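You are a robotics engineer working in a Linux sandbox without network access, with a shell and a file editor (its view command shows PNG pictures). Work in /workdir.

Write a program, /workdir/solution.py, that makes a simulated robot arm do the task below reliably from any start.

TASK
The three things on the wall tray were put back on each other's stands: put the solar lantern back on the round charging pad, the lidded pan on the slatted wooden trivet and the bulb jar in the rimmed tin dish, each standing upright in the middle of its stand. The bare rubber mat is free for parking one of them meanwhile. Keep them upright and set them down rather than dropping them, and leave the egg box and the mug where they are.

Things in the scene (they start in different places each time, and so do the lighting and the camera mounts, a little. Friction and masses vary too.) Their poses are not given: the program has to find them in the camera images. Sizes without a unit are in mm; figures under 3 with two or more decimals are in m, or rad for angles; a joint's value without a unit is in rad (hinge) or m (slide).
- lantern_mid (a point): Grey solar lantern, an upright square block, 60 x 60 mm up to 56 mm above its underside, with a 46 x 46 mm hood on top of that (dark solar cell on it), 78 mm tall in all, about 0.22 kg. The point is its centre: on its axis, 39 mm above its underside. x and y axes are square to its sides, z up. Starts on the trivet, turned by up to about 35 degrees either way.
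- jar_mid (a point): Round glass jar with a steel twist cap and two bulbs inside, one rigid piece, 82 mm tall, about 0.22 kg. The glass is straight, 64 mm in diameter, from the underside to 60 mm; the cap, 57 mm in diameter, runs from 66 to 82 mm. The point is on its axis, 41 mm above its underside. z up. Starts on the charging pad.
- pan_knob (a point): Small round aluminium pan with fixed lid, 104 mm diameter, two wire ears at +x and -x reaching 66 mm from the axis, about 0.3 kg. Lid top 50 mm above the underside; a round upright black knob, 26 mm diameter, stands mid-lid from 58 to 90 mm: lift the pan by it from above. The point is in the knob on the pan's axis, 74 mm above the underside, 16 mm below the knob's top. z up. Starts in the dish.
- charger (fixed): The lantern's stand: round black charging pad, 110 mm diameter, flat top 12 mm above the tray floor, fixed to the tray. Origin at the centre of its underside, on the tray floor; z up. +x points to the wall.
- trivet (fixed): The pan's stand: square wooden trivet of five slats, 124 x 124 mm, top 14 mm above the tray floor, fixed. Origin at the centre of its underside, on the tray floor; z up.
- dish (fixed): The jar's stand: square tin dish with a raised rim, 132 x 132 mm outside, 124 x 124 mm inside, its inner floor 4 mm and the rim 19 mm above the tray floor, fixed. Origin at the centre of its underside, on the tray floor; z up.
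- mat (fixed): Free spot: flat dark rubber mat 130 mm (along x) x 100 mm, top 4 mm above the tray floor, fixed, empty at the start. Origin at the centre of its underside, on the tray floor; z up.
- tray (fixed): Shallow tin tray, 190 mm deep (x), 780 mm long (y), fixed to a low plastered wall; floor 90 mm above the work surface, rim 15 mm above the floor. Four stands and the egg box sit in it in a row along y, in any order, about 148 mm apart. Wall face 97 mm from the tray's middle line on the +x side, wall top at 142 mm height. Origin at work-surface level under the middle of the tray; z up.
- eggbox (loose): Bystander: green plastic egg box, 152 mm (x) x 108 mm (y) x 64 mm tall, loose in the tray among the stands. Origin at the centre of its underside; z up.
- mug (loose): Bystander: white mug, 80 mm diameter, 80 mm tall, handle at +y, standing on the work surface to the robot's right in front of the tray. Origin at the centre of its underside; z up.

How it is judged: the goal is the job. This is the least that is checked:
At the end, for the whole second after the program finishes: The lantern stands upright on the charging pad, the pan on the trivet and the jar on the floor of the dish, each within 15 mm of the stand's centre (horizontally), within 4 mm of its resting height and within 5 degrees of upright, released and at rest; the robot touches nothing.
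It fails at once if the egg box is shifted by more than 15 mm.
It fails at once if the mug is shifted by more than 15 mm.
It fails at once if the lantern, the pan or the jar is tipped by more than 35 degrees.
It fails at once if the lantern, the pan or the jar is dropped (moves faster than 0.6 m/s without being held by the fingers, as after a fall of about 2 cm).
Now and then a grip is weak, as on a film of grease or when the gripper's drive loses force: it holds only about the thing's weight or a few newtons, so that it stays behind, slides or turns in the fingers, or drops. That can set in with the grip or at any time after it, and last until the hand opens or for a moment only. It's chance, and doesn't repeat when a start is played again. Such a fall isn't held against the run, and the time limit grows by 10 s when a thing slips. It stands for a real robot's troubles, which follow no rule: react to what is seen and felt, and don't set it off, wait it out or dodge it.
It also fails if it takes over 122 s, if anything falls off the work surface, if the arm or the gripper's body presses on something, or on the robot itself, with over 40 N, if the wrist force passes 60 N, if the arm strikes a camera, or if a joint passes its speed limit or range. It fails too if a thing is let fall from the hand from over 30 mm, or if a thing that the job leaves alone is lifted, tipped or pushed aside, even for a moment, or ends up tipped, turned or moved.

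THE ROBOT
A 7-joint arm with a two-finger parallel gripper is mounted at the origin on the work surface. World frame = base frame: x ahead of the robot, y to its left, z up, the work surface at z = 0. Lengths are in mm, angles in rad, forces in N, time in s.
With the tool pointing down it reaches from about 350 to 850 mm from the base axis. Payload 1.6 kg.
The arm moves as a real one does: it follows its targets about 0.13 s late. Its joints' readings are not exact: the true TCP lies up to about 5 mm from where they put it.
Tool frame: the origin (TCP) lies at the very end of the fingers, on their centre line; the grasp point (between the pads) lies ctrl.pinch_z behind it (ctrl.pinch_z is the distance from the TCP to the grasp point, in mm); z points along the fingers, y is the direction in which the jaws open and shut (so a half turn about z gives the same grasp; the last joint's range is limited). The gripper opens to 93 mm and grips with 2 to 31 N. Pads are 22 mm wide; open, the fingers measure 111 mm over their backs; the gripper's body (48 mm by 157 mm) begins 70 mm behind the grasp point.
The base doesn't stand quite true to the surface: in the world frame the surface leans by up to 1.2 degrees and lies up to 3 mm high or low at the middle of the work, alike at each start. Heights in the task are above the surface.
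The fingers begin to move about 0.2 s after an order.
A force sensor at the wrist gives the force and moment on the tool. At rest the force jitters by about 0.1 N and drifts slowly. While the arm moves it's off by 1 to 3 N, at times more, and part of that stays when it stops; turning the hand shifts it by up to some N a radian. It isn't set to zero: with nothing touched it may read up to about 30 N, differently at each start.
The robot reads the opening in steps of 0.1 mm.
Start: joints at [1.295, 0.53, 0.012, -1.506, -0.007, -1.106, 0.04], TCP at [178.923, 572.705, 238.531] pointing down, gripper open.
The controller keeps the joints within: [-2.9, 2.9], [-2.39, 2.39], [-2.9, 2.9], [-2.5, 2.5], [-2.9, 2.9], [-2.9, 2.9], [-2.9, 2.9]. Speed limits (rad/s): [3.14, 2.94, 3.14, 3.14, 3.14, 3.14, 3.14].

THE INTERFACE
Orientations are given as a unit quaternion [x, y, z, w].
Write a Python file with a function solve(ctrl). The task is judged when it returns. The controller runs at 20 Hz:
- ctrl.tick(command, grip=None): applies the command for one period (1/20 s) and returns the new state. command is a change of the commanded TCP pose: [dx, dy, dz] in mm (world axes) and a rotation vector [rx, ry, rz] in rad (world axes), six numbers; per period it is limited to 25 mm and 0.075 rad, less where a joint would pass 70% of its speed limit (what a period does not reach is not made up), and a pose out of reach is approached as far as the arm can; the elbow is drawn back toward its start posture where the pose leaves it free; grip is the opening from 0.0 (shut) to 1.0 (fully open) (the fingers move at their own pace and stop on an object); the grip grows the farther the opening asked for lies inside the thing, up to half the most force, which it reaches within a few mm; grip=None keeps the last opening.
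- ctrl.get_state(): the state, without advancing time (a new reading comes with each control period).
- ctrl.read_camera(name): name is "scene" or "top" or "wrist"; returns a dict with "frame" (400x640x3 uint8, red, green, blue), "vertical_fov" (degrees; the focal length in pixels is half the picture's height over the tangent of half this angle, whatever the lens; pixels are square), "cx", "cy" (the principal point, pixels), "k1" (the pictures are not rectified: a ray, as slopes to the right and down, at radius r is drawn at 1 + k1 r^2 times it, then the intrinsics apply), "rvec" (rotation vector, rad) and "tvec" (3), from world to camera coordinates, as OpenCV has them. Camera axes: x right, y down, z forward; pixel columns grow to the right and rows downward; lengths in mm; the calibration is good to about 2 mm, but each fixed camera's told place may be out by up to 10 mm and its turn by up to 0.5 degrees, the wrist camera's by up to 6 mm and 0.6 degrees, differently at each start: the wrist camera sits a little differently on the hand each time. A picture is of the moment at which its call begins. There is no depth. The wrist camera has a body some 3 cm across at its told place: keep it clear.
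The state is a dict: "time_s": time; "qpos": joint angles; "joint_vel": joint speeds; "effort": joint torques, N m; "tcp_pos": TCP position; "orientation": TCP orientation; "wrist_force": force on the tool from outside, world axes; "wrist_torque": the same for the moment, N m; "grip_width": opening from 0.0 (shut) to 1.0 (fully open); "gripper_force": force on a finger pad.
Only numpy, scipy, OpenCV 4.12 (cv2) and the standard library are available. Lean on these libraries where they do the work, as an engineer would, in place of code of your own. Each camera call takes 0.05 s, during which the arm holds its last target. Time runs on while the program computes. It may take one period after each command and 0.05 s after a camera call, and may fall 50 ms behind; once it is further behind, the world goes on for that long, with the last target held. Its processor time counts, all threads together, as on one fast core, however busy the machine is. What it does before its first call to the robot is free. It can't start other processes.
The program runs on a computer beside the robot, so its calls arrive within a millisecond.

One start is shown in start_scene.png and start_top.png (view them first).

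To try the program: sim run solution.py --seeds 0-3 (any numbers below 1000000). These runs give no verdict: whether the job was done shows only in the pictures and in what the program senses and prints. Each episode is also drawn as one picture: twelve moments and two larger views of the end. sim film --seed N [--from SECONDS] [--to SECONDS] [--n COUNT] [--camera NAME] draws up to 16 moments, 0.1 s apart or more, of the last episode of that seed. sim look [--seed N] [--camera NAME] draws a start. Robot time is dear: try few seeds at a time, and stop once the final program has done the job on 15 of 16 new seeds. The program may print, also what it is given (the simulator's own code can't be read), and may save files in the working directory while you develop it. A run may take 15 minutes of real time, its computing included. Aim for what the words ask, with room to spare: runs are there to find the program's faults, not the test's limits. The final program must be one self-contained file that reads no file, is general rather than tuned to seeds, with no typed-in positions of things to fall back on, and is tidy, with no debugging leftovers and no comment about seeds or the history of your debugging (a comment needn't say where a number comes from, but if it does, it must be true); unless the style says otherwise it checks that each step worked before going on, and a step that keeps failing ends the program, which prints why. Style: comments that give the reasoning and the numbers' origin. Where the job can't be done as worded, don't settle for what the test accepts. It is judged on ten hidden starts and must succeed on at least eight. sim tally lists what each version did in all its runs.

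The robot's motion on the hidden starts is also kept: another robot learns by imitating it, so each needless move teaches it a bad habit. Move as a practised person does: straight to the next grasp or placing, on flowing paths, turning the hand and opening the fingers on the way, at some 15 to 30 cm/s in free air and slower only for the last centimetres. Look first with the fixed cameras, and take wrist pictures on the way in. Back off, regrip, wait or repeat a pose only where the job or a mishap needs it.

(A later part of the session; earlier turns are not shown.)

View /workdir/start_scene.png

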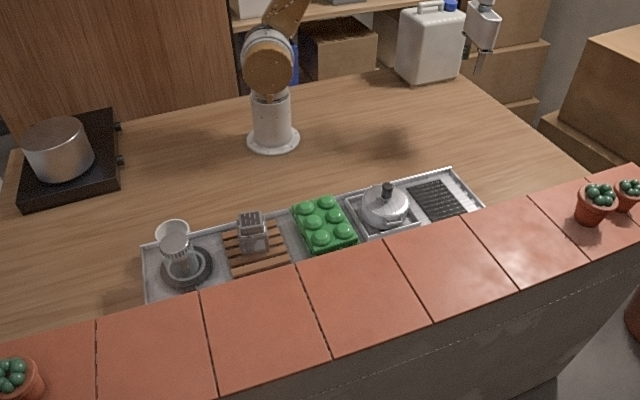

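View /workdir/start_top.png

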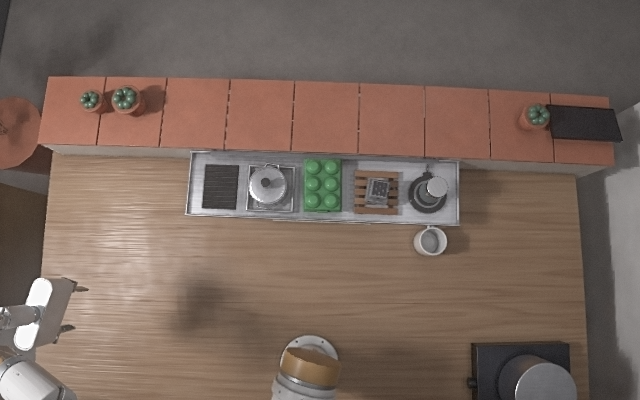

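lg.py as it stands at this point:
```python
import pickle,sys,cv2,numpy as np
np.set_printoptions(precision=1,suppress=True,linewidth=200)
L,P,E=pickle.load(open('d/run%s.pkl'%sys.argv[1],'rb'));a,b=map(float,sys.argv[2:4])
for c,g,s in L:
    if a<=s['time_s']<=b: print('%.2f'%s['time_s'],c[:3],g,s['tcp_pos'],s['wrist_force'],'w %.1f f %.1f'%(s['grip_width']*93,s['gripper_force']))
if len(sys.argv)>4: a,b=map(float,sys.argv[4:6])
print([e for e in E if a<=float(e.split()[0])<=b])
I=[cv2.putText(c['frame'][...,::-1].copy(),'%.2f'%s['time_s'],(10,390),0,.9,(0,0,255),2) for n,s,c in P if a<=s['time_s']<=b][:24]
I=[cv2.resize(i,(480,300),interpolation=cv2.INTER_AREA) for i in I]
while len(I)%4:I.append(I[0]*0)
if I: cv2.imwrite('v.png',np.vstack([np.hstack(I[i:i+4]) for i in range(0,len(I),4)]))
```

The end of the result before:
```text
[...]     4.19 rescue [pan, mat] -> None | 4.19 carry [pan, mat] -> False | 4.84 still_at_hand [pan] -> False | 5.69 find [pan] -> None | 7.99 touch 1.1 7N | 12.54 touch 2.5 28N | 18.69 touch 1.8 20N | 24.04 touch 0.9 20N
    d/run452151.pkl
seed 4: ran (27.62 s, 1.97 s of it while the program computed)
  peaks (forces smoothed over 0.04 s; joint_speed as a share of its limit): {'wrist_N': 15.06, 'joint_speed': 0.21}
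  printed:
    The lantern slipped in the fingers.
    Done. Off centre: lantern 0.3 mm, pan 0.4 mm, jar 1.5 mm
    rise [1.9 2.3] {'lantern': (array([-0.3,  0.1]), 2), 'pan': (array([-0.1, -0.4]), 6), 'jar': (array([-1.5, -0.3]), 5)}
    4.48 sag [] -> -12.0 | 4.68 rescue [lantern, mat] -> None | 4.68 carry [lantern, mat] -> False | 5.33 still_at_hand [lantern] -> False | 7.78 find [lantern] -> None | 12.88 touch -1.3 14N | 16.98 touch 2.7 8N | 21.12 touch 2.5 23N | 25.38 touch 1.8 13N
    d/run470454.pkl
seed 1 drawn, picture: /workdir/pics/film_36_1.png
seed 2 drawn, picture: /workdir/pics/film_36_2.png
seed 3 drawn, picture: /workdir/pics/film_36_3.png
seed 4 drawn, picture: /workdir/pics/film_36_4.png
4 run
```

```bash
cd /workdir; python3 lg.py 467168 0 0 3.8 8; cp v.png a.png; python3 lg.py 478591 4 4.9; python3 lg.py 478591 9.3 11.3 4.2 13; cp v.png b.png; python3 lg.py 470454 0 0 4.4 9.6; cp v.png c.png; python3 lg.py 452151 3.8 4.4;python3 lg.py 452151 6.2 8.1 4 8; python3 -c "
import cv2,numpy as np
cv2.imwrite('v.png',np.vstack([cv2.imread(f+'.png') for f in 'abv']))"
```

View /workdir/v.png

```text
['3.92 sag [] -> 10.0', "4.08 rescue ['pan', 'mat'] -> None", "4.08 carry ['pan', 'mat'] -> False", "4.72 still_at_hand ['pan'] -> False", "5.12 search ['pan'] -> False", "6.03 search ['pan'] -> False", "7.33 search ['pan'] -> False"]
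4.01 [ 1.4 13.6  0.7] None [540.3 162.2 187.4] [  0.6  -3.2 -18. ] w 59.8 f 15.5
4.11 [ 1.3 12.9  0.1] 0.6926088822141172 [542.5 184.3 190.3] [ -1.   -3.3 -17.4] w 59.8 f 15.5
4.16 [ 0.9  8.7 -0.4] 0.6926088822141172 [542.8 192.3 190.1] [ -2.7  -4.  -17.2] w 59.8 f 15.5
4.21 [ 0.9  9.1 -0.9] 0.6926088822141172 [543.1 200.5 189.8] [ -1.5  -3.9 -17.5] w 59.8 f 15.5
4.26 [ 1.  10.  -1.7] 0.0 [544.1 209.2 189.5] [  0.4  -4.4 -17.4] w 59.8 f 15.5
4.31 [ 1.8 17.6 -6.2] None [545.4 218.5 189.1] [ -0.8  -4.9 -14.8] w 62.7 f 0.0
4.41 [ 0.8  7.9 -2.8] None [548.6 240.6 185.1] [ -2.3  -3.6 -15.1] w 64.2 f 0.0
4.46 [ 0.4  3.9 -1.4] None [549.2 248.7 181.9] [ -1.7  -3.5 -14.7] w 57.8 f 0.0
4.51 [ 0.1  1.3 -0.5] None [549.3 255.2 178.9] [ -2.5  -2.8 -14.4] w 45.8 f 0.0
4.61 [0.1 1.1 0. ] None [549.5 261.9 175.6] [ -1.   -4.5 -14.7] w 17.4 f 0.0
4.66 [0.1 0.7 0. ] None [549.5 263.1 175.2] [ -1.   -4.3 -14.8] w 6.3 f 0.0
4.71 [0.  0.3 0. ] None [549.4 263.9 175.3] [ -1.2  -4.8 -14.6] w 2.2 f 0.0
4.76 [0.  0.1 0. ] None [549.4 264.7 175.2] [ -0.9  -4.3 -14.9] w 0.8 f 0.0
4.81 [0. 0. 0.] 1.0 [549.3 265.4 175.2] [ -0.9  -3.9 -15.3] w 0.5 f 0.0
4.86 [0. 0. 0.] 1.0 [549.5 265.8 175.3] [ -0.8  -4.3 -15.2] w 0.5 f 0.0
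['4.06 sag [] -> 0.0', '4.36 sag [] -> 8.0', '4.56 sag [] -> -3.0', "4.76 rescue ['lantern', 'mat'] -> None", "4.76 carry ['lantern', 'mat'] -> False"]
9.34 [ -0.   0. -13.] 1.0 [550.5 209.9 190.4] [ -0.3  -3.6 -13.7] w 93.0 f 0.0
9.39 [ -0.    0.  -10.7] 1.0 [550.5 209.7 176.4] [ -0.8  -4.7 -14.2] w 93.0 f 0.0
9.44 [-0.   0.  -8.4] 1.0 [550.  209.5 162.8] [  0.2  -4.1 -15.1] w 93.0 f 0.0
9.49 [-0.   0.  -6.2] 1.0 [549.3 209.5 150.6] [ -0.7  -4.6 -16.1] w 93.0 f 0.0
9.54 [-0.   0.  -3.9] 1.0 [548.8 209.3 140.6] [ -0.5  -4.7 -16.6] w 93.0 f 0.0
9.59 [-0.   0.  -1.5] 1.0 [548.6 209.3 133.1] [ -1.1  -5.1 -16.1] w 93.0 f 0.0
9.64 [-0.   0.  -0.3] 1.0 [548.4 209.4 128.1] [ -0.6  -5.2 -15.7] w 93.0 f 0.0
9.69 [0. 0. 0.] 0.0 [548.5 209.7 125.6] [ -0.8  -4.6 -15.6] w 93.0 f 0.0
9.74 [0. 0. 0.] 0.0 [548.7 210.2 125.1] [ -0.8  -4.3 -15.2] w 93.0 f 0.0
9.79 [0. 0. 0.] 0.0 [549.2 210.5 125.5] [ -1.2  -4.5 -14.9] w 93.0 f 0.0
9.84 [0. 0. 0.] 0.0 [549.5 210.8 126.1] [ -1.1  -4.4 -14.9] w 93.0 f 0.0
9.89 [0. 0. 0.] 0.0 [549.6 210.9 126.5] [ -1.1  -4.2 -15.1] w 86.5 f 0.0
9.94 [0. 0. 0.] 0.0 [549.6 211.  126.6] [ -1.2  -4.5 -14.9] w 74.4 f 0.0
9.99 [0. 0. 0.] 0.0 [550.1 214.  126.8] [ -0.9   7.5 -14.2] w 61.8 f 15.5
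10.04 [0. 0. 0.] 0.0 [550.  214.2 126.8] [ -0.7   1.4 -14.4] w 61.8 f 15.1
10.09 [0. 0. 0.] 0.0 [550.  214.2 126.8] [ -0.3   1.3 -12.6] w 61.8 f 15.0
10.14 [0. 0. 0.] 0.0 [550.  214.1 126.8] [ -1.    1.9 -12.7] w 61.8 f 15.0
10.24 [0.  0.  1.1] None [550.1 214.9 126.7] [ -0.5   2.6 -14.5] w 61.2 f 15.5
10.29 [0.  0.  3.4] None [550.  215.1 126.8] [ -0.3   2.6 -15.6] w 61.0 f 15.5
10.34 [0.  0.  4.9] None [549.6 215.2 127.3] [  0.3   3.6 -16.2] w 61.0 f 15.5
10.39 [0. 0. 5.] None [548.7 215.1 129. ] [ -0.6   4.  -16.6] w 61.0 f 15.5
10.44 [0. 0. 5.] None [548.1 215.  132.4] [ -0.7   3.2 -15.7] w 60.8 f 15.5
10.49 [0.  0.9 8.4] None [548.1 214.6 137.1] [ -0.9   2.3 -15.7] w 60.4 f 15.5
10.59 [0.  0.5 5. ] None [548.5 213.6 148.6] [-2.9  2.3 -9. ] w 56.7 f 10.6
10.64 [0.  0.3 2.5] None [549.4 214.5 153.5] [ -0.5   2.6 -14.8] w 54.5 f 15.5
10.69 [0.  0.1 0.8] None [549.3 214.2 157.4] [ -1.4   0.8 -15.3] w 46.4 f 15.5
10.79 [-0.  -0.  -1.2] None [549.1 213.  161.5] [ -1.   -1.6 -15.1] w 46.2 f 15.5
10.84 [-0.  -0.1 -3.3] None [549.1 212.8 161.7] [ -1.1  -1.4 -13.9] w 46.2 f 15.5
10.89 [-0.  -0.2 -5.6] None [549.4 212.7 161.2] [ -1.7  -1.7 -10.9] w 46.4 f 15.6
10.94 [-0.  -0.2 -5.7] None [550.4 212.8 159.4] [ -1.2  -2.2 -10.8] w 46.5 f 15.6
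10.99 [-0.  -0.1 -3.4] None [550.9 212.8 155.4] [ -0.3  -0.5 -11.1] w 46.7 f 15.6
11.04 [-0.  -0.1 -1.3] None [553.3 215.9 153.1] [-5.1 11.5 45.3] w 46.1 f 46.3
11.09 [ 0.   0.  12.1] None [556.4 216.9 153. ] [-4.4  2.4 41.3] w 45.8 f 43.7
11.14 [0. 0. 0.] 1.0 [557.1 216.7 153.2] [ 0.6  4.9 11.1] w 45.8 f 29.5
11.19 [0. 0. 0.] 1.0 [555.2 215.9 153.7] [ 1.1  1.7 -3.4] w 46.0 f 21.2
11.24 [0. 0. 0.] 1.0 [553.2 215.1 154. ] [ 1.   2.1 -5.5] w 46.2 f 20.3
11.29 [0. 0. 0.] 1.0 [552.3 214.8 154.2] [ 1.   2.5 -7.3] w 46.2 f 19.2
['4.36 sag [] -> 8.0', '4.56 sag [] -> -3.0', "4.76 rescue ['lantern', 'mat'] -> None", "4.76 carry ['lantern', 'mat'] -> False", "5.41 still_at_hand ['lantern'] -> False", '8.54 observe [] -> None', "8.54 search ['lantern'] -> True", "8.54 find ['lantern'] -> None", '8.89 observe [] -> None', '9.19 observe [] -> None', "9.64 reach ['lantern'] -> True", "10.14 close ['lantern'] -> True", '10.54 sag [] -> 14.0', '10.74 sag [] -> 8.0', "11.09 rescue ['lantern', 'mat'] -> None", "11.09 carry ['lantern', 'mat'] -> False", "11.59 still_at_hand ['lantern'] -> False", '12.75 observe [] -> None', "12.75 search ['lantern'] -> True", "12.75 find ['lantern'] -> None"]
['4.48 sag [] -> -12.0', "4.68 rescue ['lantern', 'mat'] -> None", "4.68 carry ['lantern', 'mat'] -> False", "5.33 still_at_hand ['lantern'] -> False", '7.78 observe [] -> None', "7.78 search ['lantern'] -> True", "7.78 find ['lantern'] -> None", '8.12 observe [] -> None', '8.78 observe [] -> None', "9.18 reach ['lantern'] -> True", "9.57 close ['lantern'] -> True"]
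3.84 [  0.9 -13.9  -1.2] 0.3246191804333834 [497.  206.9 212.3] [ 5.3 -0.9 -3. ] w 25.5 f 15.5
3.89 [  0.9 -13.7  -2.6] 0.3246191804333834 [498.  192.6 212.3] [ 4.8 -0.5 -3.3] w 25.5 f 15.5
3.94 [  1.2 -17.9  -7.5] 0.0 [499.1 178.5 211.5] [ 4.7  0.4 -2.1] w 25.5 f 15.5
4.04 [  0.7 -10.3 -11. ] None [501.6 150.7 205.9] [ 5.7 -2.7  0.4] w 29.6 f 0.0
4.09 [ 0.4 -5.7 -6.1] None [502.5 141.1 201.8] [ 5.  -0.9  1.3] w 30.0 f 0.0
4.14 [ 0.2 -2.9 -3.1] None [503.5 133.1 196.1] [ 5.9 -1.5 -0.5] w 23.6 f 0.0
4.19 [ 0.1 -1.  -1. ] None [503.3 126.5 189.7] [ 5.7 -1.  -0.7] w 11.6 f 0.0
4.24 [0. 0. 0.] 1.0 [502.6 122.4 184.1] [ 5.6 -1.5 -0.7] w 4.1 f 0.0
4.29 [0. 0. 0.] 1.0 [502.  120.6 180.5] [ 5.6 -1.3 -0.1] w 1.4 f 0.0
4.34 [0. 0. 0.] 1.0 [501.9 120.7 178.7] [ 4.8 -1.3 -0.4] w 0.5 f 0.0
4.39 [0. 0. 0.] 1.0 [502.2 121.4 178.4] [ 4.8 -0.9  0.3] w 0.5 f 0.0
['3.99 sag [] -> 0.0', "4.19 rescue ['pan', 'mat'] -> None", "4.19 carry ['pan', 'mat'] -> False"]
6.24 [  0.3   0.3 -14. ] 1.0 [497.7 147.  236.8] [4.  0.  1.1] w 93.0 f 0.0
6.29 [  0.1   0.1 -13.2] 1.0 [498.3 147.8 223.2] [4.3 0.4 0.3] w 93.0 f 0.0
6.34 [ -0.   0. -11.] 1.0 [498.3 148.2 209. ] [ 4.5 -0.3 -0.4] w 93.0 f 0.0
6.39 [-0.   0.  -8.7] 1.0 [497.9 148.2 195.3] [ 5.3  0.  -1.2] w 93.0 f 0.0
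6.44 [-0.   0.  -6.5] 1.0 [497.4 148.1 183.1] [ 5.1 -1.  -1.2] w 93.0 f 0.0
6.49 [-0.   0.  -4.2] 1.0 [497.  147.9 172.9] [ 4.8 -0.9 -0.5] w 93.0 f 0.0
6.54 [-0.   0.  -1.8] 1.0 [496.7 147.8 165.2] [ 4.5 -0.7 -1. ] w 93.0 f 0.0
6.59 [-0.   0.  -0.4] 1.0 [496.6 147.7 159.9] [ 5.1 -0.5  0.1] w 93.0 f 0.0
6.64 [0. 0. 0.] 0.0 [496.6 147.7 157.2] [ 5.  -0.3 -0.3] w 93.0 f 0.0
6.69 [0. 0. 0.] 0.0 [497.  147.8 156.6] [ 4.8 -0.4 -0.1] w 93.0 f 0.0
6.74 [0. 0. 0.] 0.0 [497.4 148.1 157. ] [ 5.1 -0.6  0.2] w 93.0 f 0.0
6.79 [0. 0. 0.] 0.0 [497.8 148.2 157.7] [ 5.1 -0.6  0. ] w 93.0 f 0.0
6.84 [0. 0. 0.] 0.0 [498.  148.4 158.2] [ 4.9 -0.7 -0. ] w 86.5 f 0.0
6.89 [0. 0. 0.] 0.0 [498.  148.3 158.6] [ 5.  -0.9  0.1] w 74.4 f 0.0
6.94 [0. 0. 0.] 0.0 [497.9 148.3 158.6] [ 4.8 -0.7  0.1] w 60.5 f 0.0
6.99 [0. 0. 0.] 0.0 [497.7 148.2 158.4] [ 5.1 -0.9 -0.1] w 46.0 f 0.0
7.04 [0. 0. 0.] 0.0 [497.6 148.2 158.3] [ 4.9 -1.   0.1] w 31.2 f 0.0
7.09 [0. 0. 0.] 0.0 [497.6 147.9 158.2] [ 5.  -1.3  1.7] w 25.5 f 15.5
7.19 [0.  0.  1.2] None [497.6 147.8 158.2] [ 3.1 -1.8  4.9] w 25.5 f 15.5
7.24 [0.  0.  3.4] None [497.6 147.9 158.2] [ 4.8 -1.1  0.5] w 25.5 f 15.5
7.29 [0.  0.  4.9] None [497.1 148.  158.6] [ 5.4 -0.9 -4.3] w 25.5 f 15.5
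7.34 [0. 0. 5.] None [495.6 147.7 160. ] [ 4.5 -1.2 -4.3] w 25.5 f 15.5
7.39 [0. 0. 5.] None [494.8 147.5 163.3] [ 4.3 -1.  -4.9] w 25.5 f 15.5
7.44 [ 0.1 -0.7  6.4] None [495.3 147.6 168.3] [ 4.9 -0.8 -4.2] w 25.5 f 15.5
7.54 [ 1.2 -6.8  2.3] None [497.3 147.7 180. ] [ 5.6 -0.6 -3. ] w 25.5 f 15.5
7.59 [ 1.2 -6.6 -0.4] None [498.5 146.8 184. ] [ 5.   0.6 -2.8] w 25.5 f 15.5
7.64 [ 0.8 -4.3 -3. ] None [499.3 143.2 186.1] [ 4.5 -0.  -2.7] w 25.5 f 15.5
7.69 [ 0.4 -2.1 -5.9] None [500.4 138.  186.3] [ 4.6 -1.2 -2.9] w 25.5 f 15.5
7.74 [ 0.  -0.2 -7.3] None [501.7 132.9 184.5] [ 5.  -1.7 -2.2] w 25.5 f 15.5
7.79 [ 0.   0.  -5.3] None [502.5 129.2 180. ] [ 4.9 -2.3 -2.4] w 25.5 f 15.5
7.84 [ 0.   0.  -2.9] None [502.2 126.8 173.6] [ 4.7 -2.6 -3.1] w 25.5 f 15.5
7.89 [ 0.   0.  -1.1] None [501.1 125.8 167. ] [ 4.8 -1.7 -3. ] w 25.5 f 15.5
7.94 [ 0.   0.  -0.7] None [499.9 125.7 161.6] [ 4.3 -0.7 -4.2] w 25.5 f 15.5
7.99 [ 0.   0.  -0.7] None [499.4 126.1 158.6] [ 2.2 -2.7  4.5] w 25.5 f 15.5
8.04 [0.  0.  0.4] 1.0 [499.  125.5 158. ] [-1.9 -4.2 11.6] w 25.5 f 15.5
8.09 [0. 0. 0.] 1.0 [499.4 125.6 158.2] [-0.6 -3.1  7.4] w 25.5 f 15.5
["4.19 rescue ['pan', 'mat'] -> None", "4.19 carry ['pan', 'mat'] -> False", "4.84 still_at_hand ['pan'] -> False", '5.69 observe [] -> None', "5.69 search ['pan'] -> True", "5.69 find ['pan'] -> None", '6.04 observe [] -> None', "6.59 reach ['pan'] -> True", "7.09 close ['pan'] -> True", '7.49 sag [] -> 0.0', '7.99 touch 1.1 7N']
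```

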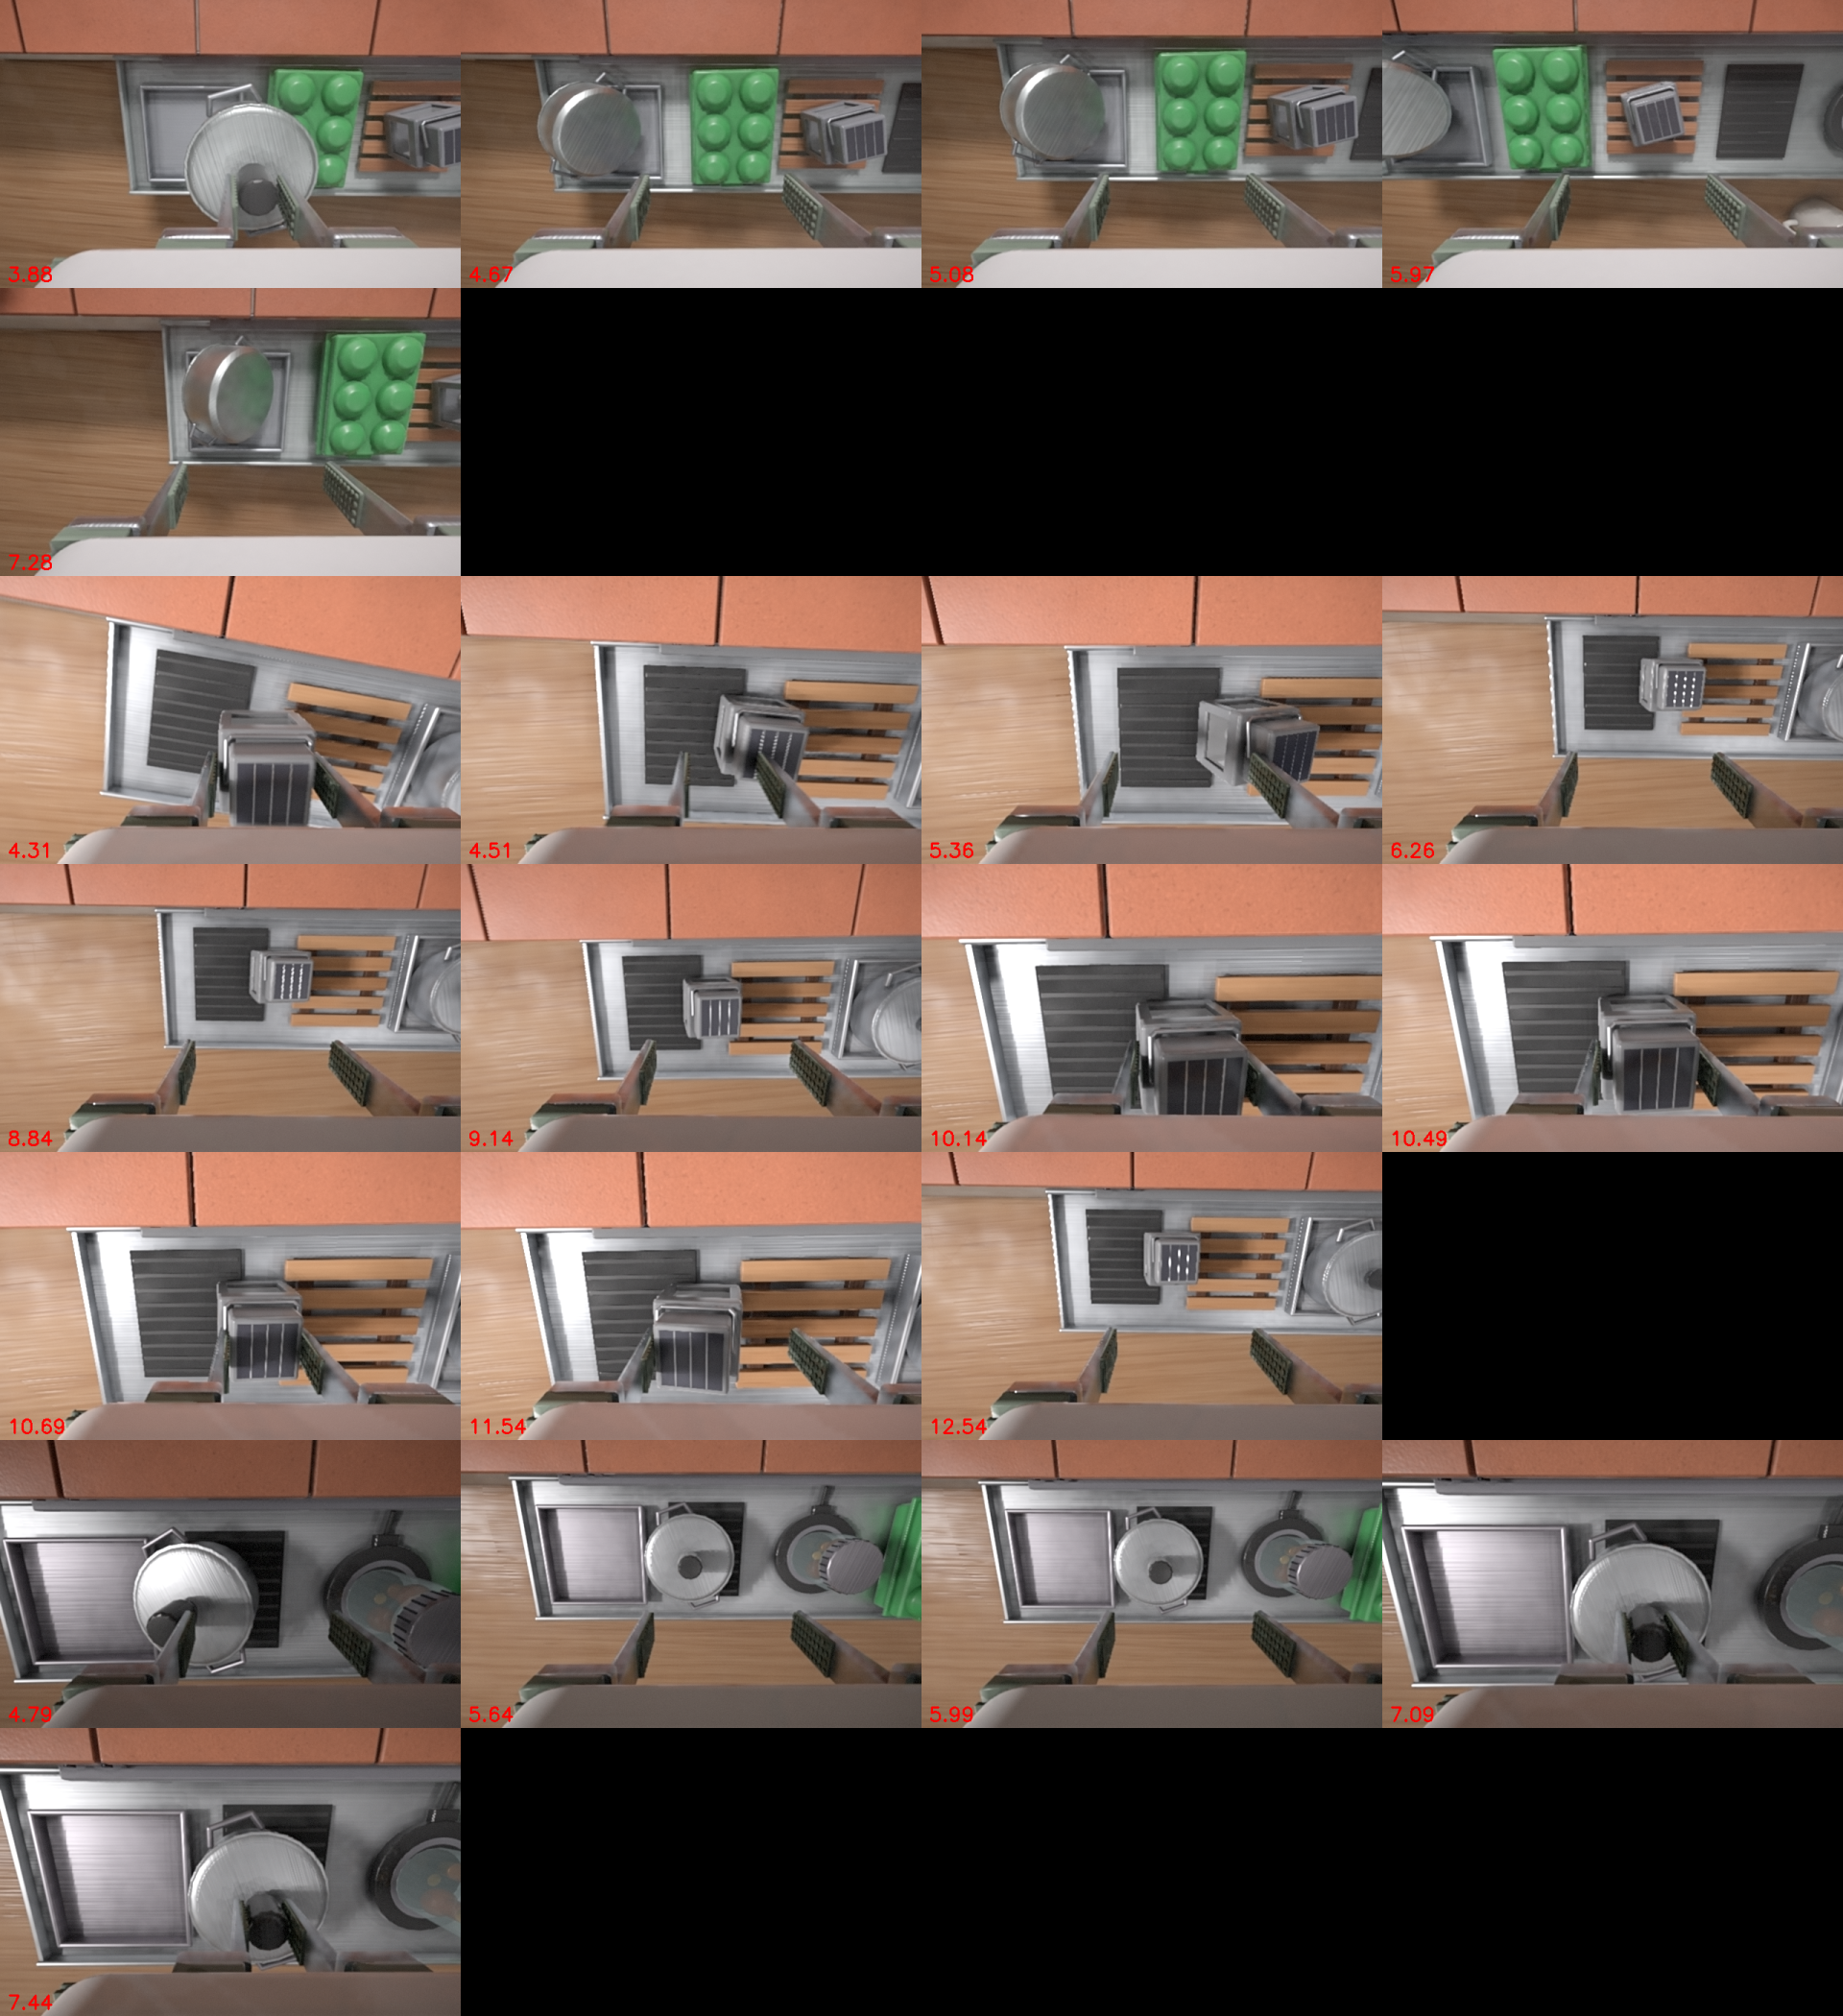

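```bash
cd /workdir; python3 - <<'E'
import pickle,numpy as np,os
L,P,E=pickle.load(open('d/run452151.pkl','rb'))
F=np.array([s['wrist_force'] for c,g,s in L]);n=np.linalg.norm(F-F[0],axis=1)
print([(round(L[i][2]['time_s'],2),round(n[i])) for i in np.where(n>14)[0]]);t=L[n.argmax()][2]['time_s']
os.system('python3 lg.py 452151 %f %f'%(t-.5,t+.3))
E
```

```text
4.19 [ 0.1 -1.  -1. ] None [503.3 126.5 189.7] [ 5.7 -1.  -0.7] w 11.6 f 0.0
4.24 [0. 0. 0.] 1.0 [502.6 122.4 184.1] [ 5.6 -1.5 -0.7] w 4.1 f 0.0
4.29 [0. 0. 0.] 1.0 [502.  120.6 180.5] [ 5.6 -1.3 -0.1] w 1.4 f 0.0
4.34 [0. 0. 0.] 1.0 [501.9 120.7 178.7] [ 4.8 -1.3 -0.4] w 0.5 f 0.0
4.39 [0. 0. 0.] 1.0 [502.2 121.4 178.4] [ 4.8 -0.9  0.3] w 0.5 f 0.0
4.44 [0. 0. 0.] 1.0 [502.4 121.9 178.4] [ 4.8 -0.7  0.3] w 6.9 f 0.0
4.49 [0. 0. 0.] 1.0 [502.5 122.2 178.5] [ 4.9 -0.6  0.4] w 19.0 f 0.0
4.54 [0. 0. 0.] 1.0 [502.5 121.6 178.7] [ 4.7 -2.5  2.1] w 32.9 f 0.8
4.59 [0. 0. 0.] 1.0 [502.6 121.3 178.9] [ 4.9 -5.7  5.1] w 47.5 f 2.6
4.64 [0. 0. 0.] 1.0 [503.6 117.2 180.1] [  3.8 -21.2  26.6] w 62.2 f 12.3
4.69 [0. 0. 0.] 1.0 [505.2 112.9 182.1] [  4.5 -27.5  37.8] w 77.0 f 16.3
4.74 [0. 0. 0.] 1.0 [506.8 110.8 183.9] [  4.9 -22.3  32.7] w 87.2 f 14.1
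4.79 [0. 0. 0.] 1.0 [507.4 111.  184.6] [  7.7 -16.5  12.2] w 90.9 f 4.1
4.89 [0.  0.  1.1] 1.0 [506.1 115.5 183.3] [  4.4 -14.   23.4] w 92.6 f 10.4
4.94 [-0.   0.   3.4] 1.0 [506.  116.1 183.1] [  4.6 -13.6  21.4] w 92.7 f 9.6
4.99 [-0.   0.   5.6] 1.0 [505.3 116.2 183.4] [  4.7 -11.4  16.7] w 92.8 f 7.7
["4.84 still_at_hand ['pan'] -> False"]
[(4.64, 34), (4.69, 46), (4.74, 39), (4.79, 20), (4.89, 27), (4.94, 25), (4.99, 20), (12.54, 26), (12.59, 17), (18.69, 18), (18.74, 23), (24.04, 16), (24.09, 16)]
```

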